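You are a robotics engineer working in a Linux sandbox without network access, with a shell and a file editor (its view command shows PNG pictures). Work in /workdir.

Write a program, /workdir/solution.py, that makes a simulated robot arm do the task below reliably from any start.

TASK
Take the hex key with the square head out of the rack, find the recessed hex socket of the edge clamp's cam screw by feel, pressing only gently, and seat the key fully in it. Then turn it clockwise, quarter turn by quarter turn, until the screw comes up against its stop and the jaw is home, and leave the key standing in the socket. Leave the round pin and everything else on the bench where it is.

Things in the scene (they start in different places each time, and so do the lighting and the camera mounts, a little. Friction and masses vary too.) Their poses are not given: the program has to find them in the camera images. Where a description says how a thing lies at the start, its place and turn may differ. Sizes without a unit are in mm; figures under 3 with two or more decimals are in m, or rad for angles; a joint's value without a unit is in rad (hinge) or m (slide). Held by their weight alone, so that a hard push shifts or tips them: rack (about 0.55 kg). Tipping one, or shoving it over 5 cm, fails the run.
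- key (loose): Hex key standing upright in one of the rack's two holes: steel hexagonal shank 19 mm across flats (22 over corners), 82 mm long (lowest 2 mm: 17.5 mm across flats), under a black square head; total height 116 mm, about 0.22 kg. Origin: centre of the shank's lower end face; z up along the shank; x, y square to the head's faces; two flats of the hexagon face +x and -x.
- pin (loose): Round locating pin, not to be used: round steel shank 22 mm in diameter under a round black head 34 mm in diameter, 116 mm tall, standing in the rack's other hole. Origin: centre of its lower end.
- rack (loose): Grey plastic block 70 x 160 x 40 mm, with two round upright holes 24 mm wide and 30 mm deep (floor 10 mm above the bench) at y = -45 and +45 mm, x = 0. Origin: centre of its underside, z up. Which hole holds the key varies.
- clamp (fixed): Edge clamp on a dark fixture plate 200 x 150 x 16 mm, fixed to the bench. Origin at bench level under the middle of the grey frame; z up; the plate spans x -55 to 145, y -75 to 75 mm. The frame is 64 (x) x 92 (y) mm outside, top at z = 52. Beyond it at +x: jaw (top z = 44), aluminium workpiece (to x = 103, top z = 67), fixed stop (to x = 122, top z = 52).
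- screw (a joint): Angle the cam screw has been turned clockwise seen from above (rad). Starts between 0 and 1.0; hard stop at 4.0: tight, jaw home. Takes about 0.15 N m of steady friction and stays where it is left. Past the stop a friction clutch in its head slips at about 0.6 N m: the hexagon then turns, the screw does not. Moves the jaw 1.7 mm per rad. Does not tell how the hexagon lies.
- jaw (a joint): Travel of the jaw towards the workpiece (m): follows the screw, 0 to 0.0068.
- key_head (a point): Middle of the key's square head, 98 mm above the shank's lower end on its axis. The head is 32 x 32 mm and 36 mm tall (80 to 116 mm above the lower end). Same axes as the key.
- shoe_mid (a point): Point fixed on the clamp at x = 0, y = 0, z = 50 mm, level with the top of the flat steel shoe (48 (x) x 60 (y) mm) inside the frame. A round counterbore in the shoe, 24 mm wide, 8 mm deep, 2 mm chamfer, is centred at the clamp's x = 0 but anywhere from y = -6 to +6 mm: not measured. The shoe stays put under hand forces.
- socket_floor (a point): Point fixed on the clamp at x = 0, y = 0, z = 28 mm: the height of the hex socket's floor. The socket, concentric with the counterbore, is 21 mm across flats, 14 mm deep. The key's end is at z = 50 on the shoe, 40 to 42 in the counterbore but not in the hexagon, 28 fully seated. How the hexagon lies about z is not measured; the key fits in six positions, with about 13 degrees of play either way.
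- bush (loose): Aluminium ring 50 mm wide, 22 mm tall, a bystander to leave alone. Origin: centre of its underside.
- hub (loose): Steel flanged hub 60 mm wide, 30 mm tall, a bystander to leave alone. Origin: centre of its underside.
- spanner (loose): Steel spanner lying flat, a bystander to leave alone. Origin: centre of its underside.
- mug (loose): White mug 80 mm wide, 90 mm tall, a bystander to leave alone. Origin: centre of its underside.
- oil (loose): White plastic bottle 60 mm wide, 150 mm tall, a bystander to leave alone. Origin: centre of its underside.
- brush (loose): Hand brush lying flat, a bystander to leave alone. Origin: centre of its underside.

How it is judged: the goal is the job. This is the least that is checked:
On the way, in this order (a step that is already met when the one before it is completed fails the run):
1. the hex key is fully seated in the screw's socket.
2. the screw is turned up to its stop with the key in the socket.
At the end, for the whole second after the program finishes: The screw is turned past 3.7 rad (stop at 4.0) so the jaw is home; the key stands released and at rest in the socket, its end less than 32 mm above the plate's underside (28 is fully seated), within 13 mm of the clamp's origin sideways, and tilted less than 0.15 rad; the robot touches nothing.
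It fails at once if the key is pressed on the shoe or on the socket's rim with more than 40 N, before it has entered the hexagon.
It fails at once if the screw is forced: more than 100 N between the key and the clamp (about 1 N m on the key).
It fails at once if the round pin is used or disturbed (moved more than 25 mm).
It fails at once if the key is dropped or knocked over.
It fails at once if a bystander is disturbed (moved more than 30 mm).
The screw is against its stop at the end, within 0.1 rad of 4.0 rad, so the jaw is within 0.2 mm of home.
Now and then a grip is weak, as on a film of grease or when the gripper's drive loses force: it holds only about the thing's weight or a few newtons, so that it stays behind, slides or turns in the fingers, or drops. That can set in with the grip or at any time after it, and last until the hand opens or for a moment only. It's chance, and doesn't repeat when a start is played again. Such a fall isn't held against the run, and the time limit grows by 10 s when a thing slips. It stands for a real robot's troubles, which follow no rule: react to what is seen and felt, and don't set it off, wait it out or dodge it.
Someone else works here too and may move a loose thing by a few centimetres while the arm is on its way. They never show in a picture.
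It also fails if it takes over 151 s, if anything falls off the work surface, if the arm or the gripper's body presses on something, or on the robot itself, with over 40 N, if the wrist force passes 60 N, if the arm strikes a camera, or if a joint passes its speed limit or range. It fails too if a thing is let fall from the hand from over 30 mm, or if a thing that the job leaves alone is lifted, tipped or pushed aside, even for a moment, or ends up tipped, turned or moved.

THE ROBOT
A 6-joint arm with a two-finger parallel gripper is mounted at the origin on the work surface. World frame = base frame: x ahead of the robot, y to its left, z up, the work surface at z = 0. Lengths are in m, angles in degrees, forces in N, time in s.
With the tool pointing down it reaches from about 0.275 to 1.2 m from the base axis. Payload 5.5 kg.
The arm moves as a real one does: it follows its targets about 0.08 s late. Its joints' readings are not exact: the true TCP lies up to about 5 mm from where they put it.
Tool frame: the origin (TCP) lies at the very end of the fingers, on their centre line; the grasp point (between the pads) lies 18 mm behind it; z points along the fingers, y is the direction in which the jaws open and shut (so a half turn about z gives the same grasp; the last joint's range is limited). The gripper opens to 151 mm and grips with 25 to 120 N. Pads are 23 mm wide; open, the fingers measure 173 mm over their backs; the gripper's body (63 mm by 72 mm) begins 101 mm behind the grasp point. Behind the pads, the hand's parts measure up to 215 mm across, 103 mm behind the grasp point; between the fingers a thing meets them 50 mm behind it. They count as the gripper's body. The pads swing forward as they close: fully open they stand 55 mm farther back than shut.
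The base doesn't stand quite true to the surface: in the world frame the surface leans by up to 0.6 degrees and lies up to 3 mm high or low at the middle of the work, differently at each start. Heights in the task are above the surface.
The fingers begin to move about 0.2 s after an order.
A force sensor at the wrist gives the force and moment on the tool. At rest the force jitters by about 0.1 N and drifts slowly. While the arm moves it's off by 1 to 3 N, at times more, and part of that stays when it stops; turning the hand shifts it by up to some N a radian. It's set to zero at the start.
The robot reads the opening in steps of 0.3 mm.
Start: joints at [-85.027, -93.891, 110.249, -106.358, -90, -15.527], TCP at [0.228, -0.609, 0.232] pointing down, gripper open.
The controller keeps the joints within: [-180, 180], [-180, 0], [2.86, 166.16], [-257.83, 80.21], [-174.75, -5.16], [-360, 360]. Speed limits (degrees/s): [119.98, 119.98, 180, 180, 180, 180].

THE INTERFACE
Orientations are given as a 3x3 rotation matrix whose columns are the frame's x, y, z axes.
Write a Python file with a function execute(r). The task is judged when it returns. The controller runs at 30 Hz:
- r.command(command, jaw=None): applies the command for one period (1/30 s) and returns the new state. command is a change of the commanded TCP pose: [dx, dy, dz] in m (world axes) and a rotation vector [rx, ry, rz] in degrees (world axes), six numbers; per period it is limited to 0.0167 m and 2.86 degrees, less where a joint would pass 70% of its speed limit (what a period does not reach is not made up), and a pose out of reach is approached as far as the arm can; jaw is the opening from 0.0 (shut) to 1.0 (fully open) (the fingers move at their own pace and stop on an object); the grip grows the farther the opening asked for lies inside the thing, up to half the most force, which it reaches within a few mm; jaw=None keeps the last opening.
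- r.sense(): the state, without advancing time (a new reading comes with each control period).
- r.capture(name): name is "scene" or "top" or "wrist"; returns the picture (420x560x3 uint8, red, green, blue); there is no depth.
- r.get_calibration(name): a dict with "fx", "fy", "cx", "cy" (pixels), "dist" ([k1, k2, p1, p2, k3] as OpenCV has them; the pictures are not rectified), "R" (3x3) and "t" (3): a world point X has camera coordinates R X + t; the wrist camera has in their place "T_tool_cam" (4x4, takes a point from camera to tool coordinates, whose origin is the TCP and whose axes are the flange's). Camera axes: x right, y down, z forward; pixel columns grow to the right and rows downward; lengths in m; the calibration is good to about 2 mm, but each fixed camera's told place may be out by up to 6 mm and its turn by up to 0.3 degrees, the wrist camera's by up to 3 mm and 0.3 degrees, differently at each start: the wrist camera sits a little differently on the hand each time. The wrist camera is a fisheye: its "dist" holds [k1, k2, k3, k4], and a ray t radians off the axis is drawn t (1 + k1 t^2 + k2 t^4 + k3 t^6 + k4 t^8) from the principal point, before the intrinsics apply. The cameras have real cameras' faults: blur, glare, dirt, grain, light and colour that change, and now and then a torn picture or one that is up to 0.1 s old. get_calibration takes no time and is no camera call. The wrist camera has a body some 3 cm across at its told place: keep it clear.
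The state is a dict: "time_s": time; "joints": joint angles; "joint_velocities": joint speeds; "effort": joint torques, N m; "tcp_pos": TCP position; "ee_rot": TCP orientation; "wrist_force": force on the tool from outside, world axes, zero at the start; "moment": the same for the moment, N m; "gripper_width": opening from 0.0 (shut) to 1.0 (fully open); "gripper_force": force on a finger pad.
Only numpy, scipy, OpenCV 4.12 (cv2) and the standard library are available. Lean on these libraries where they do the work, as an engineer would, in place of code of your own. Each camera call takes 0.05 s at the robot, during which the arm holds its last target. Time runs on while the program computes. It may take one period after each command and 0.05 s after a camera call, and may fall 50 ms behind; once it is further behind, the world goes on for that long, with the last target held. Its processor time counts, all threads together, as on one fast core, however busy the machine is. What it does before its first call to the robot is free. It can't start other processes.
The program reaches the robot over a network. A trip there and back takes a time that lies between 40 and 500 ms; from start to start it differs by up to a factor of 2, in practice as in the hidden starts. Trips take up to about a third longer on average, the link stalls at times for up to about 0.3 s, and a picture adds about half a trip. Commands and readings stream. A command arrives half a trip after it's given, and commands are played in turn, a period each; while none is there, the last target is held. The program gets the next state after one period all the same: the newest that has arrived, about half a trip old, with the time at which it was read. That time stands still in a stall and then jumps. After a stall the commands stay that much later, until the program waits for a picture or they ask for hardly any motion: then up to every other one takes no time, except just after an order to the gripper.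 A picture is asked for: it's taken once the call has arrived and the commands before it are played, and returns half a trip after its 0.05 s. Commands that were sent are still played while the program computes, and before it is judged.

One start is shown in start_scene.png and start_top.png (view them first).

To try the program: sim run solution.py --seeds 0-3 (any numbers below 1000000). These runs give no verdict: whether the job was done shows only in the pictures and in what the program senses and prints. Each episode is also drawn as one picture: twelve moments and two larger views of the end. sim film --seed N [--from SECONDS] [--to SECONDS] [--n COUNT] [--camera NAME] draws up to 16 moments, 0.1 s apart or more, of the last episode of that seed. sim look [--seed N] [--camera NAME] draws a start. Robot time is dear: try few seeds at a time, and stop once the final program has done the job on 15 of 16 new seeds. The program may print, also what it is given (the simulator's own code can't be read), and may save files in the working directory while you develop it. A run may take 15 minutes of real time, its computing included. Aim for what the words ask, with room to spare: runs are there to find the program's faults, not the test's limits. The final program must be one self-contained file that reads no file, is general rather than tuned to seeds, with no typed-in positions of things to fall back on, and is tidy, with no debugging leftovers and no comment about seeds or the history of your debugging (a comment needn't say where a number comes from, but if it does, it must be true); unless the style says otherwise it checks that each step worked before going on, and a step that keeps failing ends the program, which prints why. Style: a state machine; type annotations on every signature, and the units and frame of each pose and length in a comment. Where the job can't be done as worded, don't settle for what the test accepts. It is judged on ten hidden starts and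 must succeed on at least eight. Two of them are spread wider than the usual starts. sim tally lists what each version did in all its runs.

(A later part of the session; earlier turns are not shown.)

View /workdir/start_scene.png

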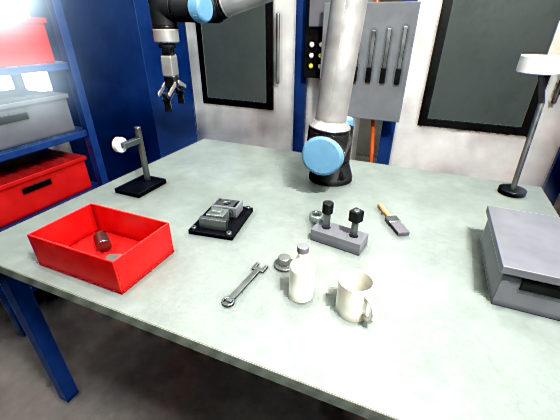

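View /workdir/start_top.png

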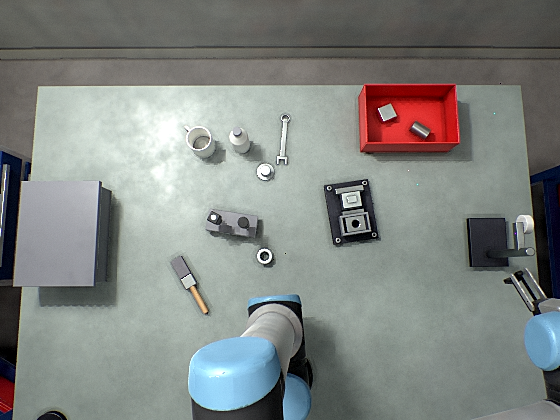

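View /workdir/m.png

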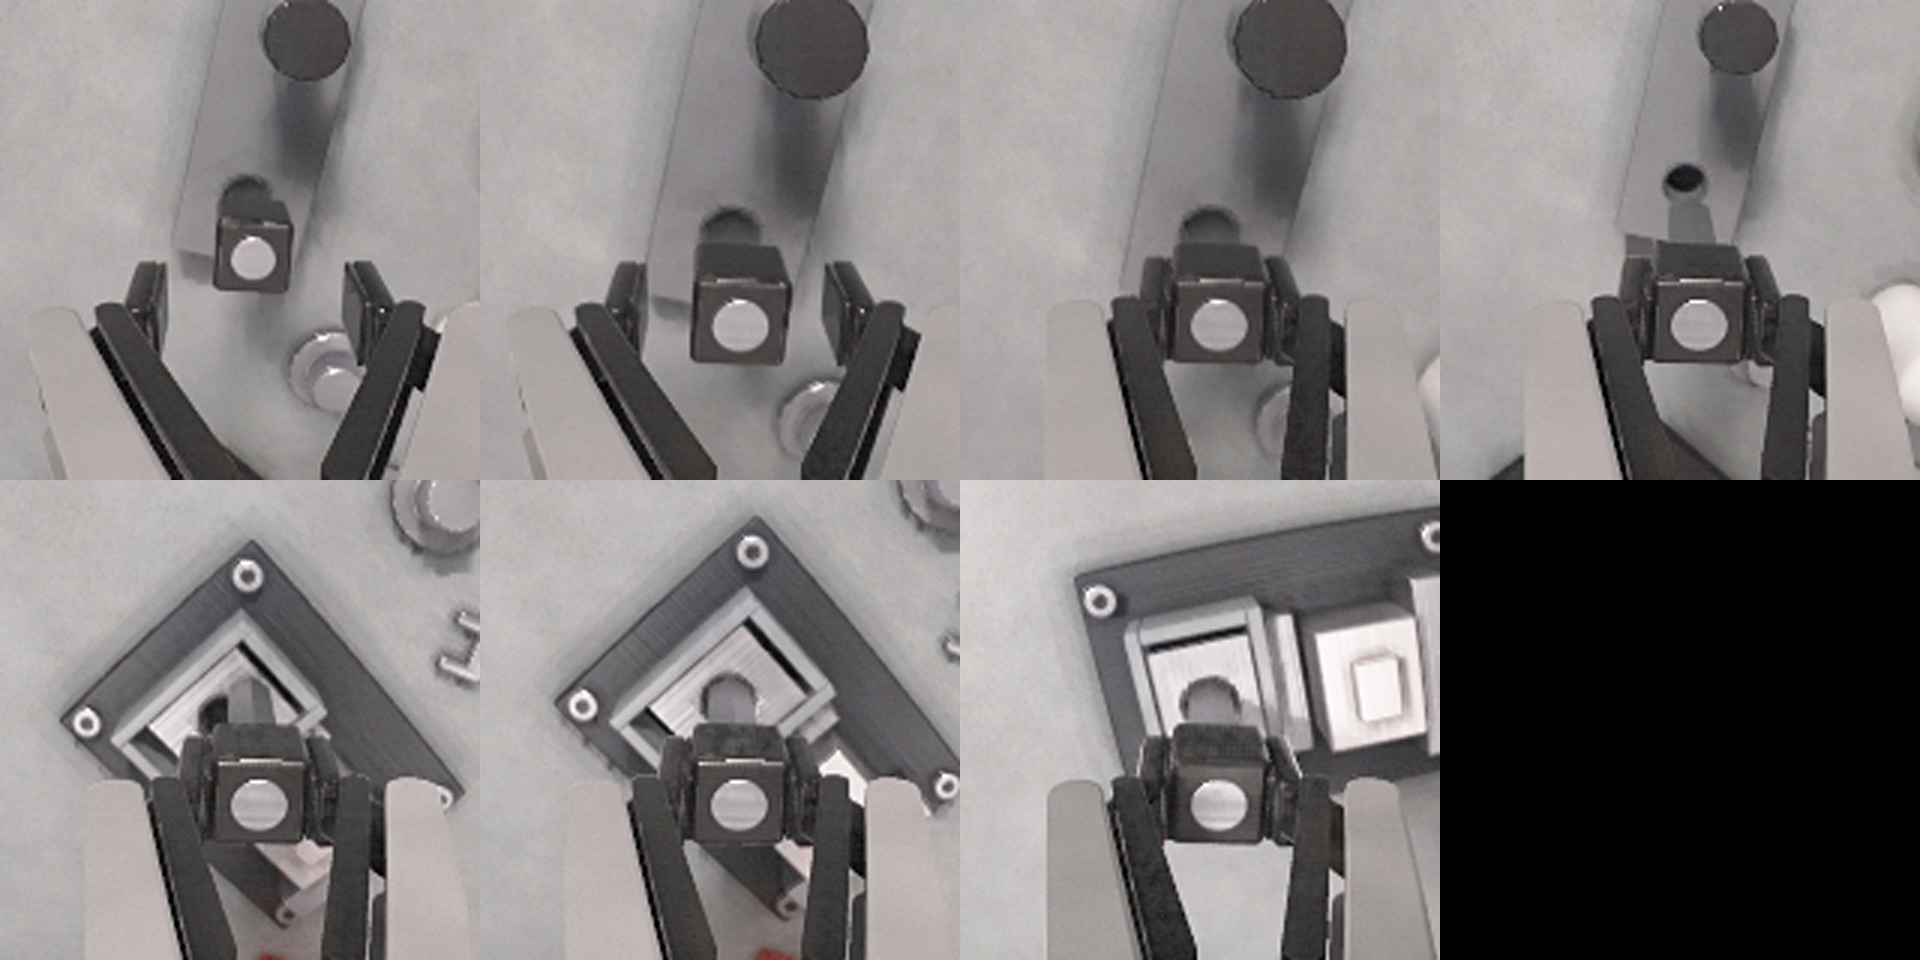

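```bash
cd /workdir; cat > solution.py <<'E'
"""Take the hex key from the rack, seat it in the clamp's cam screw by feel, turn the screw home.

Units: lengths in m, angles in degrees, forces in N, moments in N m, times in s.
Positions are in the world (base) frame unless a comment names another frame.
A yaw is the direction of a frame's x axis about world z, anticlockwise seen from above.
"""
from collections import Counter, deque
from enum import Enum, auto
from typing import Any, Callable, NamedTuple, Optional, Sequence

import cv2
import numpy as np
from scipy import ndimage
from scipy.optimize import least_squares
from scipy.spatial.transform import Rotation

Array = np.ndarray

PERIOD = 1 / 30                 # s
UP = np.array([0.0, 0.0, 1.0])  # world z

# The parts.
SHOE_HEIGHT = 0.050      # m, top of the shoe above the bench
SOCKET_DEPTH = 0.022     # m, socket floor below the top of the shoe
RIM_DEPTH = 0.010        # m, the deepest the key's end gets below the shoe outside the hexagon
BORE_RADIUS = 0.0125     # m, the counterbore as it looks from above
KEY_LENGTH = 0.116       # m
HEAD_WIDTH = 0.032       # m
DISC_RADIUS = 0.009      # m, bright steel disc on top of the key's head; the pin has none
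RACKED_TOP = 0.126       # m, top of the key above the bench while it is in the rack
RACKED_HEAD = 0.108      # m, middle of the heads above the bench in the rack
HOLE_SPACING = 0.090     # m, between the rack's holes
CLEAR_HEIGHT = 0.170     # m, world z, above all loose things

# The hand.
FULL_OPENING = 0.151     # m
PICK_OPENING = 0.054     # m
SWING_OPENING = 0.062    # m, lets the fingers swing round the head's corners
GRIP_OPENING = 0.015     # m, far enough inside the head for the full grip
GRIP_DEPTH = 0.036       # m, TCP below the top of the key
TIP_LEVER = 0.37         # m, from the force sensor to the held key's end, along tool z

# The part of the bench that is searched: a rectangle in front of the robot.
SEARCH_CENTRE = np.array([0.60, 0.0])  # m, world x, y
SEARCH_HALF = (0.42, 0.60)             # m, along world x, y


class StepFailed(Exception):
    """A step did not work; `resume` is the state to go on from, or None if there is no way on."""

    def __init__(self, why: str, resume: Optional["State"] = None) -> None:
        super().__init__(why)
        self.resume = resume


def heading(yaw: float) -> Array:
    """Horizontal unit vector (world) at a yaw."""
    return np.array([np.cos(np.radians(yaw)), np.sin(np.radians(yaw)), 0.0])


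def yaw_of(vector: Array) -> float:
    """Yaw of a world vector."""
    return float(np.degrees(np.arctan2(vector[1], vector[0])))


def nearest(angle: float, period: float, to: float) -> float:
    """The angle + n * period that lies closest to `to`."""
    return angle + period * round((to - angle) / period)


def at_height(point: Array, z: float) -> Array:
    """The point (m, world) with its height set to z (m, world)."""
    return np.array([point[0], point[1], z])


def limited(vector: Array, most: float) -> Array:
    """The vector, shortened to the length `most` if it is longer."""
    return vector * min(1.0, most / max(float(np.linalg.norm(vector)), 1e-12))


# --------------------------------------------------------------------------- vision

class View:
    """A picture with the pose of the camera that took it."""

    def __init__(self, picture: Array, calibration: dict, state: dict, mount_error: Array) -> None:
        self.grey = cv2.cvtColor(picture, cv2.COLOR_RGB2GRAY).astype(np.float32)
        self.calibration = calibration
        self.state = state
        self.on_wrist = "T_tool_cam" in calibration
        self.lens = cv2.fisheye if self.on_wrist else cv2
        self.matrix = np.array([[calibration["fx"], 0.0, calibration["cx"]],
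                                [0.0, calibration["fy"], calibration["cy"]], [0.0, 0.0, 1.0]])
        self.distortion = np.asarray(calibration["dist"], float)
        self.place(mount_error)

    def place(self, mount_error: Array) -> None:
        """Set the camera's axes and origin (m, world).

        mount_error is the wrist camera's shift (m) and rotation vector (degrees) in the tool frame.
        """
        if self.on_wrist:
            mount, tool = np.asarray(self.calibration["T_tool_cam"]), self.state["ee_rot"]
            turn = Rotation.from_rotvec(mount_error[3:], degrees=True).as_matrix()
            self.axes = tool @ turn @ mount[:3, :3]
            self.origin = self.state["tcp_pos"] + tool @ (mount[:3, 3] + mount_error[:3])
        else:
            self.axes = np.asarray(self.calibration["R"]).T
            self.origin = -self.axes @ self.calibration["t"]

    def project(self, points: Array) -> Array:
        """Pixels of points (m, world); points far off the optical axis land outside the picture."""
        local = (points.reshape(-1, 3) - self.origin) @ self.axes
        pixels = self.lens.projectPoints(local[:, None], np.zeros(3), np.zeros(3),
                                         self.matrix, self.distortion)[0][:, 0]
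        pixels[local[:, 2] < 0.25 * np.linalg.norm(local, axis=1)] = -1000.0
        return pixels.reshape(points.shape[:-1] + (2,))

    def sample(self, points: Array) -> Array:
        """Grey levels at a 2-D array of points (m, world)."""
        return cv2.remap(self.grey, self.project(points).astype(np.float32), None,
                         cv2.INTER_CUBIC, borderMode=cv2.BORDER_REPLICATE)


class Sighting(NamedTuple):
    """A round mark found in a view."""
    view: View
    point: Array  # m, world: its centre, if it lies at the height that was assumed
    pixel: Array
    score: float  # correlation with its pattern


def level_grid(centre: Array, half: Sequence[float], cell: float, yaw: float = 0.0) -> Array:
    """Horizontal grid of points (m, world) about a centre; its first index runs along the yaw."""
    along, across = (np.arange(-round(h / cell), round(h / cell) + 1) * cell for h in half)
    return centre + along[:, None, None] * heading(yaw) + across[None, :, None] * heading(yaw + 90)


def pattern_axes(half: float, cell: float, yaw: float = 0.0) -> tuple[Array, Array]:
    """x and y (m, frame of a thing turned by yaw) of each cell of a world-aligned square pattern."""
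    grid = level_grid(np.zeros(3), (half, half), cell)
    return grid @ heading(yaw), grid @ heading(yaw + 90)


def correlate(image: Array, pattern: Array, mask: Array) -> Array:
    """Normalised correlation with the pattern centred on each cell; 0 where it does not fit."""
    scores = cv2.matchTemplate(image, pattern.astype(np.float32), cv2.TM_CCOEFF_NORMED,
                               mask=mask.astype(np.float32))
    scores[~(np.abs(scores) <= 1.0)] = 0.0
    return np.pad(scores, pattern.shape[0] // 2)


def peak(scores: Array) -> tuple:
    """Index of the highest score."""
    return np.unravel_index(np.argmax(scores), scores.shape)


def find_clamp(view: View) -> tuple[Array, float, float]:
    """Middle of the shoe (m, world), the clamp's yaw, and the score of the match."""
    cell = 0.004  # m
    grid = level_grid(at_height(SEARCH_CENTRE, SHOE_HEIGHT), SEARCH_HALF, cell)
    image = np.log(view.sample(grid).clip(0) + 20)
    best = (grid[0, 0], 0.0, 0.0)
    for yaw in range(-180, 180, 6):
        x, y = pattern_axes(0.14, cell, yaw)
        x = x + 0.045  # m, clamp frame; the pattern is centred on the plate
        plate = (abs(x - 0.045) < 0.100) & (abs(y) < 0.075)
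        metal = (((abs(x) < 0.032) & (abs(y) < 0.046)) | ((abs(x - 0.068) < 0.036) & (abs(y) < 0.030))
                 | ((abs(x - 0.112) < 0.010) & (abs(y) < 0.045))) & (np.hypot(x, y) > BORE_RADIUS)
        scores = correlate(image, ~plate | metal, (abs(x - 0.045) < 0.112) & (abs(y) < 0.087))
        if scores.max() > best[2]:
            best = (grid[peak(scores)] - 0.045 * heading(yaw), float(yaw), float(scores.max()))
    return best


def find_racks(views: Sequence[View], shoe: Array, clamp_yaw: float) -> list[tuple[Array, float]]:
    """Likely racks, best first, as (point between the tops of the heads (m, world), long axis' yaw).

    A rack is a pair of spots at head height that look darker than their surround from every side.
    """
    cell = 0.004  # m
    grid = level_grid(at_height(SEARCH_CENTRE, RACKED_HEAD), SEARCH_HALF, cell)
    radius = np.hypot(*pattern_axes(0.048, cell))
    spot, surround = radius < 0.016, (radius > 0.028) & (radius < 0.048)
    kernel = surround / surround.sum() - spot / spot.sum()
    darkness = np.mean([cv2.filter2D(np.log(view.sample(grid).clip(0) + 20), -1, kernel).clip(-0.2, 0.6)
                        for view in views], axis=0)
    x, y = (grid - shoe) @ heading(clamp_yaw), (grid - shoe) @ heading(clamp_yaw + 90)  # m, clamp frame
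    darkness[((abs(x - 0.045) < 0.12) & (abs(y) < 0.095)) | (np.hypot(grid[..., 0], grid[..., 1]) < 0.28)] = 0
    yaws = np.arange(0.0, 180.0, 6.0)
    pairs = []
    for yaw in yaws:
        shift = heading(yaw)[:2] * HOLE_SPACING / 2 / cell
        one, other = (ndimage.shift(darkness, side * shift, order=1) for side in (1, -1))
        pairs.append(np.sqrt(one.clip(0) * other.clip(0)))
    scores, best_yaws = np.max(pairs, axis=0), yaws[np.argmax(pairs, axis=0)]
    racks = []
    for _ in range(3):
        index = peak(scores)
        racks.append((at_height(grid[index], RACKED_TOP), float(best_yaws[index])))
        scores[np.linalg.norm(grid - grid[index], axis=2) < 0.08] = 0
    return racks


def find_disc(view: View, near: Array, reach: float, radius: float, border: float,
              bright: bool) -> Optional[Sighting]:
    """Find a level disc (radius, m) with a contrasting border (m) within reach (m) of near (m, world)."""
    cell = 0.001  # m
    sign = 1.0 if bright else -1.0
    outer = radius + border
    grid = level_grid(near, (reach + outer,) * 2, cell)
    distance = np.hypot(*pattern_axes(outer, cell))
    image = sign * view.sample(grid)
    inside, around = distance < radius, (distance > radius) & (distance < outer)
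    scores = correlate(image, np.clip((radius - distance) / 0.0015, -1, 1), distance < outer)
    contrast = cv2.filter2D(image, -1, inside / inside.sum() - around / around.sum())
    scores[contrast < 10] = 0
    if scores.max() < 0.7:
        return None
    centre = grid[peak(scores)]
    spokes = np.array([heading(yaw) for yaw in range(0, 360, 6)])
    radii = radius + np.linspace(-0.003, 0.003, 61)  # m
    profiles = sign * view.sample(centre + spokes[:, None] * radii[None, :, None])
    edge = radii[np.argmin(ndimage.gaussian_filter1d(profiles, 5, axis=1, order=1), axis=1)]
    fit = least_squares(lambda p: (spokes[:, :2] @ p[:2] + p[2] - edge) / 0.0003,
                        [0.0, 0.0, radius], loss="soft_l1", x_scale=0.001).x
    centre = centre + [fit[0], fit[1], 0.0]
    return Sighting(view, centre, view.project(centre), float(scores.max()))


def find_bore(view: View, near: Array, reach: float) -> Optional[Sighting]:
    """The counterbore's mouth within reach (m) of near (m, world)."""
    return find_disc(view, near, reach, BORE_RADIUS, 0.008, bright=False)


def find_key_top(view: View, near: Array, reach: float) -> Optional[Sighting]:
    """The middle of the key's top face within reach (m) of near (m, world)."""
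    return find_disc(view, near, reach, DISC_RADIUS, 0.006, bright=True)


def head_yaw(top: Sighting) -> tuple[float, float]:
    """Yaw of the square head (modulo 90) and how much it stands out (near 1 for a round head)."""
    cell = 0.0005  # m
    offset = abs(np.arange(-40, 41) * cell)  # m, head frame
    along_edge, across_edge = offset < 0.013, (offset > 0.0135) & (offset < 0.0185)
    sharpness = []
    for yaw in range(90):
        patch = np.log(top.view.sample(level_grid(top.point, (0.02, 0.02), cell, yaw)).clip(0) + 20)
        profiles = np.array([patch[along_edge].mean(axis=0), patch[:, along_edge].mean(axis=1)])
        sharpness.append(np.sum(np.gradient(profiles, axis=1)[:, across_edge] ** 2))
    smooth = ndimage.gaussian_filter1d(sharpness, 2, mode="wrap")
    return float(np.argmax(smooth)), float(smooth.max() / np.median(smooth))


def triangulate(sightings: Sequence[Sighting], mount_error: Array,
                fit_mount: bool) -> tuple[Array, Array, float]:
    """The sighted point (m, world), the mount error (see View.place) and the worst misfit (pixels)."""
    spread = np.array([0.002] * 3 + [0.2] * 3) * fit_mount  # m and degrees, tool frame
    start = sightings[-1].point

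    def misfit(p: Array) -> Array:
        errors = []
        for sighting in sightings:
            sighting.view.place(mount_error + p[3:] * spread)
            errors.extend(sighting.view.project(start + p[:3] * 0.001) - sighting.pixel)
        return np.concatenate([errors, 0.25 * p[3:], [0.05 * p[2]]])

    fit = least_squares(misfit, np.zeros(9)).x
    worst = float(np.abs(misfit(fit)[:2 * len(sightings)]).max())
    return start + fit[:3] * 0.001, mount_error + fit[3:] * spread, worst


# --------------------------------------------------------------------------- motion and touch

class Arm:
    """The robot with its tool pointing down; keeps track of the commanded pose."""

    def __init__(self, robot: Any) -> None:
        self.robot = robot
        self.state = robot.sense()
        self.target = np.array(self.state["tcp_pos"])   # m, world: commanded TCP
        self.yaw = yaw_of(self.state["ee_rot"][:, 0])   # commanded tool yaw, not wrapped
        self.mount_error = np.zeros(6)                  # see View.place
        self.wrenches: deque = deque(maxlen=10)         # latest forces and moments, world axes
        self.zero = np.zeros(6)                         # the same when nothing is touched
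        self.sag = np.zeros(3)                          # m, world: read minus commanded TCP, untouched

    @property
    def position(self) -> Array:
        """TCP as read (m, world), less its sag, so that it compares with the target."""
        return self.state["tcp_pos"] - self.sag

    @property
    def opening(self) -> float:
        """Gap between the pads (m)."""
        return self.state["gripper_width"] * FULL_OPENING

    def step(self, target: Array, yaw: float, jaw: Optional[float] = None) -> None:
        """Command a TCP position (m, world) and yaw for one period."""
        self.state = self.robot.command([*(target - self.target), 0.0, 0.0, yaw - self.yaw], jaw=jaw)
        self.target, self.yaw = np.array(target), yaw
        self.wrenches.append(np.concatenate([self.state["wrist_force"], self.state["moment"]]))

    def hold(self, seconds: float) -> None:
        """Keep the target."""
        for _ in range(round(seconds / PERIOD)):
            self.step(self.target, self.yaw)

    def move(self, target: Array, yaw: Optional[float] = None, acceleration: float = 1.0) -> None:
        """Go smoothly and straight to a TCP position (m, world) and yaw; acceleration in m/s^2."""
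        start, start_yaw = self.target, self.yaw
        turn = 0.0 if yaw is None else yaw - start_yaw
        length = float(np.linalg.norm(target - start))
        seconds = max(length / 0.22, abs(turn) / 48, np.pi * np.sqrt(length / 2 / acceleration), 0.3)
        for share in (1 - np.cos(np.linspace(0, np.pi, int(seconds / PERIOD) + 2)[1:])) / 2:
            self.step(start + share * (target - start), start_yaw + share * turn)

    def travel(self, target: Array, yaw: Optional[float] = None) -> None:
        """Take the empty hand to a TCP position (m, world) and yaw, over the things on the bench."""
        if np.linalg.norm((target - self.target)[:2]) > 0.02:
            if self.target[2] < CLEAR_HEIGHT:
                self.move(at_height(self.target, CLEAR_HEIGHT))
            if target[2] < CLEAR_HEIGHT:
                self.move(at_height(target, CLEAR_HEIGHT), yaw)
        self.move(target, yaw)

    def settle(self) -> None:
        """Wait until the readings show the arm at rest at its target."""
        still = 0
        for _ in range(round(2.0 / PERIOD)):
            before = self.state["time_s"]
            self.hold(PERIOD)
            arrived = (np.linalg.norm(self.position - self.target) < 0.0015
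                       and abs(nearest(yaw_of(self.state["ee_rot"][:, 0]), 360, self.yaw) - self.yaw) < 0.5
                       and np.abs(self.state["joint_velocities"]).max() < 0.5)
            still = still + (self.state["time_s"] > before) if arrived else 0
            if still > self.wrenches.maxlen:
                return

    def tare(self) -> None:
        """Take the present load and sag as those of touching nothing."""
        self.settle()
        self.zero = np.mean(self.wrenches, axis=0)
        self.sag = self.state["tcp_pos"] - self.target

    def feel(self) -> tuple[float, Array, float]:
        """On the key's end: upward force, sideways force (world), and anticlockwise torque.

        The sideways force is taken from the moments, which drift far less than the forces.
        """
        wrench = np.mean(list(self.wrenches)[-3:], axis=0) - self.zero
        return float(wrench[2]), np.cross(UP, wrench[3:]) / TIP_LEVER, float(wrench[5])

    def open(self, opening: float) -> None:
        """Bring the pads to a gap (m)."""
        for _ in range(round(3.0 / PERIOD)):
            self.step(self.target, self.yaw, opening / FULL_OPENING)
            if abs(self.opening - opening) < 0.003:
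                return
        raise StepFailed("the fingers do not open")

    def close(self) -> None:
        """Grip, and wait until the fingers have stopped."""
        before = self.opening
        self.step(self.target, self.yaw, GRIP_OPENING / FULL_OPENING)
        for _ in range(round(2.0 / PERIOD)):
            self.hold(PERIOD)
            if self.opening < before - 0.008:
                break
        self.hold(0.3)

    def look(self, camera: str = "wrist") -> View:
        """Take a picture with the arm at rest."""
        if camera == "wrist":
            self.hold(0.33)
        picture = self.robot.capture(camera)
        self.state = self.robot.sense()
        return View(picture, self.robot.get_calibration(camera), self.state, self.mount_error)


def give_way(sideways: Array) -> Array:
    """One period's shift (m, world) that yields to a sideways force, slowly enough for the link's delay."""
    return limited(0.0004 * (sideways - limited(sideways, 0.25)), 0.003) * PERIOD


def pressing_height(arm: Arm, force: float) -> float:
    """Next TCP height (m, world) for sinking until the key rests with about `force`.

    The target never leads the height that was read by more than about 1 mm, which bounds
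    the contact force however late the readings come.
    """
    rest = 0.00008 * force  # m: the arm's give under that force
    lead = np.interp(arm.feel()[0] / force, [0.25, 0.55, 1.0, 3.0], [0.0011, rest + 0.0002, rest, rest - 0.0002])
    return float(arm.target[2] + np.clip(arm.position[2] - lead - arm.target[2], -0.004 * PERIOD, 0.006 * PERIOD))


def spiral(path: float) -> Array:
    """Horizontal offset (m, world) after a path (m) along a spiral whose turns are 1.3 mm apart."""
    pitch = 0.0013  # m
    radius = np.sqrt(path * pitch / np.pi)
    return radius * heading(360 * radius / pitch)


# --------------------------------------------------------------------------- the job

class State(Enum):
    FIND_CLAMP = auto()
    MEASURE_BORE = auto()
    FIND_RACK = auto()
    MEASURE_KEY = auto()
    PICK = auto()
    LIFT = auto()
    CARRY = auto()
    SEAT = auto()
    TURN = auto()
    REGRIP = auto()
    RELEASE = auto()
    DONE = auto()


class Job:
    """The state machine: each step checks its result and returns the next state."""

    MOST_FAILURES = 4  # of any one step

    def __init__(self, robot: Any) -> None:
        self.arm = Arm(robot)
        self.bore = np.zeros(3)        # m, world: centre of the counterbore's mouth
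        self.clamp_yaw = 0.0
        self.survey: list[View] = []   # wrist views that may show the rack
        self.racks: list[tuple[Array, float]] = []  # see find_racks
        self.key_top = np.zeros(3)     # m, world: middle of the key's top, where it last stood
        self.key_yaw = 0.0             # tool yaw that is square to the head
        self.held_top = np.zeros(3)    # m, tool frame: middle of the key's top in the hand
        self.turned = 0.0              # degrees the seated key has been turned clockwise

    def run(self) -> None:
        """Run the steps until the job is done or one of them keeps failing."""
        steps: dict[State, Callable[[], State]] = {
            State.FIND_CLAMP: self.find_clamp, State.MEASURE_BORE: self.measure_bore,
            State.FIND_RACK: self.find_rack, State.MEASURE_KEY: self.measure_key,
            State.PICK: self.pick, State.LIFT: self.lift, State.CARRY: self.carry,
            State.SEAT: self.seat, State.TURN: self.turn, State.REGRIP: self.regrip,
            State.RELEASE: self.release}
        failures: Counter = Counter()
        state = State.FIND_CLAMP
        while state is not State.DONE:
            try:
                state = steps[state]()
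            except StepFailed as failure:
                failures[state] += 1
                print(f"{self.arm.state['time_s']:.1f} s, {state.name}: {failure}")
                if failure.resume is None or failures[state] >= self.MOST_FAILURES:
                    print("Giving up: the job is not done.")
                    return
                state = failure.resume
        print(f"Done: the screw met its stop after the key had turned {self.turned:.0f} degrees.")

    # Looking.

    def sight(self, find: Callable[[View, Array, float], Optional[Sighting]], near: Array,
              reach: float, resume: Optional[State]) -> Sighting:
        """Find a mark within reach (m) of near (m, world) with the wrist camera, allowing for bad pictures."""
        for _ in range(3):
            sighting = find(self.arm.look(), near, reach)
            if sighting is not None:
                return sighting
        raise StepFailed(f"{find.__name__} sees nothing near {near.round(3)}", resume)

    def side_view(self, point: Array, yaw: float) -> None:
        """Put the wrist camera well to the side of where it is when the tool is over point (m, world)."""
        places = [point - 0.07 * heading(yaw) + side * 0.12 * heading(yaw + 90) + 0.13 * UP for side in (1, -1)]
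        self.arm.travel(min(places, key=lambda p: abs(np.hypot(p[0], p[1]) - 0.65)), yaw)

    def top_in_hand(self) -> Array:
        """Where the top of the held key is (m, world) if it has not slipped."""
        return self.arm.state["tcp_pos"] + self.arm.state["ee_rot"] @ self.held_top

    def depth(self) -> float:
        """How far the held key's end is below the top of the shoe (m)."""
        return float(self.bore[2] - self.top_in_hand()[2] + KEY_LENGTH)

    def holds_head(self) -> bool:
        """Whether the pads lie flat on the head."""
        return abs(self.arm.opening - HEAD_WIDTH) < 0.003

    def measure_slip(self) -> Optional[float]:
        """How far the key has slid down in the fingers (m), which is then allowed for; None if it is gone."""
        slips: list[float] = []
        for _ in range(4):
            view = self.arm.look()
            if self.arm.opening < HEAD_WIDTH - 0.004:
                return None
            expected = self.top_in_hand()
            top = find_key_top(view, expected, 0.018)
            if top is None:
                continue
            ray, tool_x = top.point - view.origin, self.arm.state["ee_rot"][:, 0]
            seen = view.origin + ray * ((expected - view.origin) @ tool_x) / (ray @ tool_x)
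            slip = float(expected[2] - seen[2])
            if any(abs(slip - other) < 0.0015 for other in [0.0, *slips]):
                self.held_top[2] += slip
                return slip
            slips.append(slip)
        return None

    # Gripping.

    def line_up(self, above_top: float, resume: Optional[State]) -> None:
        """Centre the open hand on the standing key, the TCP above_top (m) over its top, square to its head."""
        arm = self.arm
        for _ in range(4):
            arm.move(self.key_top + above_top * UP, self.key_yaw)
            top = self.sight(find_key_top, self.key_top, 0.012, resume)
            self.key_top, self.key_yaw = top.point, nearest(head_yaw(top)[0], 90, arm.yaw)
            if np.linalg.norm((self.key_top - arm.target)[:2]) < 0.002 and abs(self.key_yaw - arm.yaw) < 5:
                arm.move(self.key_top + above_top * UP, self.key_yaw)
                return
        raise StepFailed("the hand does not come into line with the key", resume)

    def grip(self, resume: State) -> None:
        """Close on the head and note where the key is in the hand."""
        arm = self.arm
        arm.tare()
        arm.close()
        top = self.sight(find_key_top, self.key_top, 0.006, resume)
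        if not self.holds_head():
            raise StepFailed(f"the fingers stopped at {arm.opening * 1000:.1f} mm, not on the head", resume)
        self.held_top = (top.point - arm.state["tcp_pos"]) @ arm.state["ee_rot"]

    def relax(self, turn: float, seconds: float) -> None:
        """Turn the seated key anticlockwise by `turn` within its play while letting the side load go."""
        arm = self.arm
        goal = arm.yaw + turn
        for _ in range(round(seconds / PERIOD)):
            arm.step(arm.target + give_way(arm.feel()[1]), arm.yaw + float(np.clip(goal - arm.yaw, -0.7, 0.7)))

    # The steps.

    def find_clamp(self) -> State:
        """Find the clamp roughly in the top camera."""
        self.bore, self.clamp_yaw, score = find_clamp(self.arm.look("top"))
        if score < 0.4:
            raise StepFailed("the top camera does not show the clamp", State.FIND_CLAMP)
        return State.MEASURE_BORE

    def measure_bore(self) -> State:
        """View the counterbore from several sides, which also shows how the wrist camera sits."""
        arm = self.arm
        arm.step(arm.target, arm.yaw, SWING_OPENING / FULL_OPENING)
        arm.move(at_height(arm.target, 0.28))
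        arm.move(at_height(self.bore + 0.1 * heading(yaw_of(self.bore) + 90), 0.22), 0.0)
        sightings = [self.sight(find_bore, self.bore, 0.025, State.FIND_CLAMP)]
        guess = sightings[0].point
        for yaw in (0.0, 90.0, 180.0):
            arm.travel(guess + 0.06 * UP, yaw)
            sightings.append(self.sight(find_bore, guess, 0.015, State.FIND_CLAMP))
        bore, mount_error, misfit = triangulate(sightings, arm.mount_error, fit_mount=True)
        if misfit > 1.5:
            raise StepFailed(f"the views of the counterbore differ by {misfit:.1f} pixels", State.MEASURE_BORE)
        self.bore, arm.mount_error = bore, mount_error
        self.survey = [sighting.view for sighting in sightings]
        return State.FIND_RACK

    def find_rack(self) -> State:
        """Find the rack roughly, from all cameras together."""
        views = [*self.survey, self.arm.look("top"), self.arm.look("scene")]
        self.racks = find_racks(views, self.bore, self.clamp_yaw)
        return State.MEASURE_KEY

    def measure_key(self) -> State:
        """Tell the key from the pin and measure where its top is, from two sides."""
        arm = self.arm
        arm.open(PICK_OPENING)
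        for rack, rack_yaw in self.racks:
            yaw = nearest(rack_yaw + 90, 180, 150.0)  # the fingers open along the rack
            self.side_view(rack, yaw)
            first = find_key_top(arm.look(), rack, 0.10) or find_key_top(arm.look(), rack, 0.10)
            if first is not None:
                break
        else:
            raise StepFailed("no key where the rack seems to be", State.FIND_RACK)
        arm.travel(first.point + 0.06 * UP)
        second = self.sight(find_key_top, first.point, 0.05, State.MEASURE_KEY)
        self.key_top, _, misfit = triangulate([first, second], arm.mount_error, fit_mount=False)
        if misfit > 1.5 or abs(self.key_top[2] - RACKED_TOP - self.bore[2] + SHOE_HEIGHT) > 0.010:
            raise StepFailed("the key is not in the same place in both views", State.MEASURE_KEY)
        key_yaw, squareness = head_yaw(second)
        if squareness < 1.5:
            raise StepFailed("the head that was found is not square", State.FIND_RACK)
        self.key_yaw = nearest(key_yaw, 90, yaw)
        return State.PICK

    def pick(self) -> State:
        """Grip the key in the rack, with a last look from just above it in case it has been moved."""
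        self.line_up(0.008, State.MEASURE_KEY)
        self.line_up(-GRIP_DEPTH, State.MEASURE_KEY)
        self.grip(State.MEASURE_KEY)
        return State.LIFT

    def lift(self) -> State:
        """Raise the key part of the way out of its hole and see that it comes along."""
        arm = self.arm
        start = arm.target
        arm.move(start + 0.015 * UP, acceleration=0.4)
        slip = self.measure_slip()
        if slip is None or slip > 0.003:
            arm.move(start + min(slip or 0.015, 0.015) * UP)
            arm.open(PICK_OPENING)
            raise StepFailed("the key stays behind in the rack", State.PICK)
        return State.CARRY

    def carry(self) -> State:
        """Bring the key's end to just above the counterbore, checking on the way that it is still held."""
        arm = self.arm
        for end in (at_height(arm.target, CLEAR_HEIGHT), at_height(self.bore, CLEAR_HEIGHT),
                    self.bore + 0.035 * UP, self.bore + 0.004 * UP):  # m, world: the key's end
            arm.move(end + KEY_LENGTH * UP - arm.state["ee_rot"] @ self.held_top, acceleration=0.6)
            if self.measure_slip() is None:
                raise StepFailed("the key has dropped from the hand")
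        return State.SEAT

    def seat(self) -> State:
        """Lower the key gently; where it is held up, slide it round and twist it until it sinks further."""
        arm = self.arm
        if self.depth() < -0.002:
            arm.tare()
        centre = arm.target.copy()  # m, world: TCP about which the search circles
        ledge = self.depth()        # m below the shoe: where the key was last held up
        path = 0.0                  # m travelled along the spiral
        unwind = 0.0                # degrees still to turn back from the socket's flats
        in_hexagon = False
        resting = 0.0               # s on the floor
        for _ in range(round(35 / PERIOD)):
            upward, sideways, torque = arm.feel()
            depth = self.depth()
            near_floor = depth > SOCKET_DEPTH - 0.006
            force = 6.0 if near_floor else 3.5
            held_up = upward > 0.5 * force
            if depth > ledge + 0.0003 or (path > 0 and upward < 0.2 * force):
                if path > 0:
                    centre = arm.position
                ledge, path = depth, 0.0
            yaw = arm.yaw
            if torque > 0.08 and unwind <= 0 and not in_hexagon:
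                unwind, in_hexagon = 10.0, True
            if unwind > 0:
                unwind -= 20 * PERIOD
                yaw += 20 * PERIOD
            elif held_up and not near_floor:
                in_bore = depth > RIM_DEPTH - 0.005
                path += (0.001 if in_bore else 0.004) * PERIOD
                if in_bore and not in_hexagon:
                    yaw -= 14 * PERIOD
            resting = resting + PERIOD if near_floor and held_up and depth > ledge - 0.001 and depth != ledge else 0.0
            if resting > 0.8 or depth > SOCKET_DEPTH + 0.005:
                break
            centre = centre + give_way(sideways)
            shift = limited(at_height(centre + spiral(path) - arm.target, 0.0), 0.008 * PERIOD)
            arm.step(at_height(arm.target + shift, pressing_height(arm, force)), yaw)
        if self.measure_slip() is None:
            raise StepFailed("the key has dropped from the hand")
        if self.depth() < SOCKET_DEPTH - 0.006:
            raise StepFailed(f"the key is only {self.depth() * 1000:.0f} mm in", State.SEAT)
        self.key_top = self.top_in_hand()
        arm.move(at_height(arm.target, arm.position[2]))
        return State.TURN

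    def turn(self) -> State:
        """Make a quarter turn clockwise, or less if the screw comes up against its stop."""
        arm = self.arm
        start = arm.yaw
        slack = 8.0  # degrees turned back afterwards to unload the flats
        goal = start - 90 - slack
        speed = 0.0  # degrees/s
        tight = 0.0  # s of high torque
        for _ in range(round(15 / PERIOD)):
            _, sideways, torque = arm.feel()
            reached = nearest(yaw_of(arm.state["ee_rot"][:, 0]), 360, arm.yaw)
            tight = tight + PERIOD if torque > 0.38 else 0.0
            if tight > 0.15 or reached < goal + 0.5 or not self.holds_head():
                break
            speed = min(speed + 90 * PERIOD, 35.0 if self.turned + start - arm.yaw < 165 else 14.0)
            arm.step(arm.target + give_way(sideways), max(goal, arm.yaw - speed * PERIOD))
        slipped = not self.holds_head()
        self.relax(slack, 0.8)
        self.turned += start - arm.yaw
        if slipped:
            raise StepFailed("the head turns in the fingers", State.REGRIP)
        if tight <= 0.15:
            if self.turned > 450:
                raise StepFailed("the screw does not come to a stop")
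            return State.REGRIP
        if self.turned < 130:
            raise StepFailed("the screw is stiff well before its stop", State.REGRIP)
        return State.RELEASE

    def regrip(self) -> State:
        """Let go, swing the hand back a quarter turn and take the head by its other two faces."""
        arm = self.arm
        arm.open(SWING_OPENING)
        self.key_top = at_height(arm.target, self.key_top[2])
        self.key_yaw = arm.yaw + 90 if arm.yaw < 180 else arm.yaw
        self.line_up(-GRIP_DEPTH, State.REGRIP)
        self.grip(State.REGRIP)
        return State.TURN

    def release(self) -> State:
        """Let go, withdraw, and see that the key stands in the socket."""
        arm = self.arm
        arm.open(SWING_OPENING)
        arm.move(arm.target + 0.08 * UP)
        top = self.sight(find_key_top, at_height(self.bore, self.key_top[2]), 0.025, None)
        if np.linalg.norm((top.point - self.bore)[:2]) > 0.008:
            raise StepFailed("the key does not stand straight")
        return State.DONE


def execute(r: Any) -> None:
    """Do the job with the robot r."""
    cv2.setNumThreads(1)
    Job(r).run()
E
cat > wrap.txt <<'E'

# ---- development recorder
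import pickle as _pk, time as _tm, traceback as _tb, os as _os
class _R:
    def __init__(s,r): s.r=r;s.log=[];s.V=[];s.tag='';s.job=None
    def sense(s): return s.r.sense()
    def get_calibration(s,n): return s.r.get_calibration(n)
    def command(s,c,jaw=None):
        st=s.r.command(c,jaw=jaw);a=s.job.arm
        s.log.append((s.tag,a.target+np.array(c[:3]),a.yaw+c[5],st,a.zero,s.job.depth(),s.job.bore));return st
    def capture(s,n):
        I=s.r.capture(n);s.V.append((I,s.r.get_calibration(n),s.r.sense(),s.job.arm.mount_error,s.tag,n));return I
def execute(r):
    cv2.setNumThreads(1);np.set_printoptions(precision=1,suppress=True,linewidth=200)
    R=_R(r);j=Job(R);R.job=j;out=[];G=globals()
    def spy(name,fmt,o=None):
        f=getattr(o,name) if o else G[name]
        def g(*a,**k):
            x=f(*a,**k);out.append(fmt(x));return x
        g.__name__=name
        if o: setattr(o,name,g)
        else: G[name]=g
    spy('find_disc',lambda x:'-' if x is None else '%d'%(x.score*100))
    spy('find_clamp',lambda x:'c%.2f'%x[2])
    spy('triangulate',lambda x:'T%s %s %.2f'%(x[0]*1e3,x[1][:3]*1e3,x[2]))
    spy('head_yaw',lambda x:'y%d/%.0f'%x)
    spy('measure_slip',lambda x:'s--' if x is None else 's%.1f'%(x*1e3),j)
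    def wrap(n):
        f=getattr(j,n)
        def g():
            R.tag=n;i=len(R.log);out.append('| %s@%.0f'%(n.upper(),r.sense()['time_s']))
            try: return f()
            finally:
                L=R.log[i:]
                if L and n in('seat','turn','lift','carry'):
                    W=np.array([np.r_[l[3]['wrist_force'],l[3]['moment']]-l[4] for l in L])
                    out.append('Fz%.1f Fl%.1f Mz%.2f g%.0f d%.1f'%(W[:,2].max(),np.hypot(W[:,3],W[:,4]).max()/.37,W[:,5].max(),min(l[3]['gripper_force'] for l in L),j.depth()*1e3))
                    if n=='seat': out.append('off%s'%(((j.arm.position-j.bore)@L[0][3]['ee_rot'])[:2]*1e3))
        setattr(j,n,g)
    for s in State:
        if s.name!='DONE': wrap(s.name.lower())
    if '_inject' in G: _inject(j,R)
    try: j.run()
    except Exception: print(_tb.format_exc())
    finally:
        fn='d/r%d_%d.pkl'%(j.bore[0]*100,-j.bore[1]*100);_pk.dump((R.V,R.log),open(fn,'wb'));print(fn,' '.join(out))
E
cat > go.sh <<'E'
cat solution.py wrap.txt $2 > dev.py; sim run dev.py --seeds $1 | tee -a runs.log
E
time sh go.sh 0-2
```

```text
seed 0: ran (132.55 s, 1.77 s of it while the program computed)
  peaks (forces smoothed over 0.04 s; joint_speed as a share of its limit): {'wrist_N': 9.71, 'joint_speed': 0.41}
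  printed:
    130.9 s, TURN: the screw does not come to a stop
    Giving up: the job is not done.
    d/r61_11.pkl | FIND_CLAMP@0 c0.63 | MEASURE_BORE@1 97 97 96 96 T[ 618.2 -110.3   52.7] [1.2 0.5 0.4] 0.16 | FIND_RACK@13 | MEASURE_KEY@14 97 93 T[571.6 131.9 127.7] [1.2 0.5 0.4] 0.23 y23/8 | PICK@19 88 y23/8 89 y23/10 88 | LIFT@25 88 s0.0 Fz3.4 Fl1.2 Mz0.01 g60 d26.6 | CARRY@26 87 s0.1 89 s-0.0 88 s-0.0 89 s-0.0 Fz2.6 Fl1.8 Mz0.01 g60 d-3.8 | SEAT@34 93 s-0.0 Fz12.1 Fl3.1 Mz0.02 g60 d24.4 off[-0.9 -2. ] | TURN@50 Fz5.2 Fl4.1 Mz0.18 g60 d24.3 | REGRIP@55 94 y73/18 95 y73/18 93 | TURN@62 Fz7.0 Fl4.6 Mz0.18 g61 d24.4 | REGRIP@67 94 y73/18 94 y74/21 93 | TURN@75 Fz7.8 Fl5.6 Mz0.30 g60 d24.4 | REGRIP@83 94 y74/22 94 y74/21 93 | TURN@91 Fz5.7 Fl1.9 Mz0.29 g61 d24.4 | REGRIP@99 94 y74/27 95 y75/20 92 | TURN@107 Fz6.9 Fl4.7 Mz0.29 g60 d24.4 | REGRIP@115 93 y75/20 94 y76/20 93 | TURN@123 Fz5.7 Fl1.8 Mz0.29 g60 d24.4
seed 1: ran (135.79 s, 1.67 s of it while the program computed)
  peaks (forces smoothed over 0.04 s; joint_speed as a share of its limit): {'wrist_N': 10.56, 'joint_speed': 0.41}
  printed:
    134.1 s, TURN: the screw does not come to a stop
    Giving up: the job is not done.
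    d/r54_16.pkl | FIND_CLAMP@0 c0.51 | MEASURE_BORE@1 97 96 97 97 T[ 545.8 -167.3   50.8] [0.7 2.3 0.1] 0.05 | FIND_RACK@14 | MEASURE_KEY@15 93 95 T[621.6 204.2 124.3] [0.7 2.3 0.1] 0.48 y1/12 | PICK@21 94 y2/16 95 y2/24 94 | LIFT@27 94 s-0.0 Fz3.2 Fl1.3 Mz0.01 g60 d28.1 | CARRY@28 92 s0.2 93 s-0.1 92 s-0.1 93 s-0.0 Fz-1.0 Fl0.7 Mz0.01 g60 d-3.8 | SEAT@36 93 s-0.0 Fz13.0 Fl3.2 Mz0.01 g60 d23.7 off[-1.6 -0.2] | TURN@54 Fz5.1 Fl5.4 Mz0.19 g60 d23.4 | REGRIP@58 94 y81/7 95 y81/8 93 | TURN@66 Fz7.4 Fl4.8 Mz0.18 g61 d23.6 | REGRIP@71 94 y83/10 95 y82/10 93 | TURN@80 Fz9.4 Fl6.5 Mz0.32 g61 d23.6 | REGRIP@88 94 y82/10 94 | TURN@95 Fz6.4 Fl3.5 Mz0.32 g60 d23.6 | REGRIP@103 94 y82/10 95 y82/10 94 | TURN@111 Fz9.4 Fl6.6 Mz0.32 g61 d23.6 | REGRIP@119 95 y82/9 94 | TURN@126 Fz6.0 Fl3.7 Mz0.31 g60 d23.6
seed 2: ran (141.93 s, 1.56 s of it while the program computed)
  peaks (forces smoothed over 0.04 s; joint_speed as a share of its limit): {'wrist_N': 13.25, 'joint_speed': 0.41}
  printed:
    140.2 s, TURN: the screw does not come to a stop
    Giving up: the job is not done.
    d/r51_12.pkl | FIND_CLAMP@0 c0.66 | MEASURE_BORE@1 96 93 94 91 T[ 512.4 -125.    50.8] [0.6 0.1 0.1] 0.06 | FIND_RACK@13 | MEASURE_KEY@15 83 87 T[510.1 216.3 124.4] [0.6 0.1 0.1] 0.21 y88/10 | PICK@21 91 y88/8 86 y88/11 90 | LIFT@27 90 s-0.0 Fz3.7 Fl1.0 Mz0.01 g60 d27.9 | CARRY@28 89 s0.2 90 s0.2 92 s-0.1 92 s-0.1 Fz-0.8 Fl0.6 Mz0.02 g60 d-3.9 | SEAT@37 90 s-0.0 Fz11.8 Fl2.5 Mz0.01 g60 d27.1 off[-1.7 -1.7] | TURN@57 Fz10.3 Fl7.1 Mz0.18 g60 d26.9 | REGRIP@61 92 y49/6 91 y49/7 89 | TURN@69 Fz9.4 Fl9.0 Mz0.18 g60 d27.1 | REGRIP@74 90 y49/7 91 y50/8 88 | TURN@83 Fz11.8 Fl8.6 Mz0.25 g60 d27.1 | REGRIP@91 92 y50/9 91 y51/9 87 | TURN@99 Fz7.5 Fl5.2 Mz0.25 g60 d27.1 | REGRIP@108 92 y50/9 92 y50/9 90 | TURN@116 Fz10.4 Fl7.8 Mz0.26 g60 d27.0 | REGRIP@124 91 y51/8 91 y51/9 88 | TURN@132 Fz6.4 Fl5.9 Mz0.25 g60 d27.1
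seed 0 drawn, picture: /workdir/pics/film_6_0.png
seed 1 drawn, picture: /workdir/pics/film_6_1.png
seed 2 drawn, picture: /workdir/pics/film_6_2.png
3 run

real	4m26.718s
user	0m0.056s
sys	0m0.010s
```

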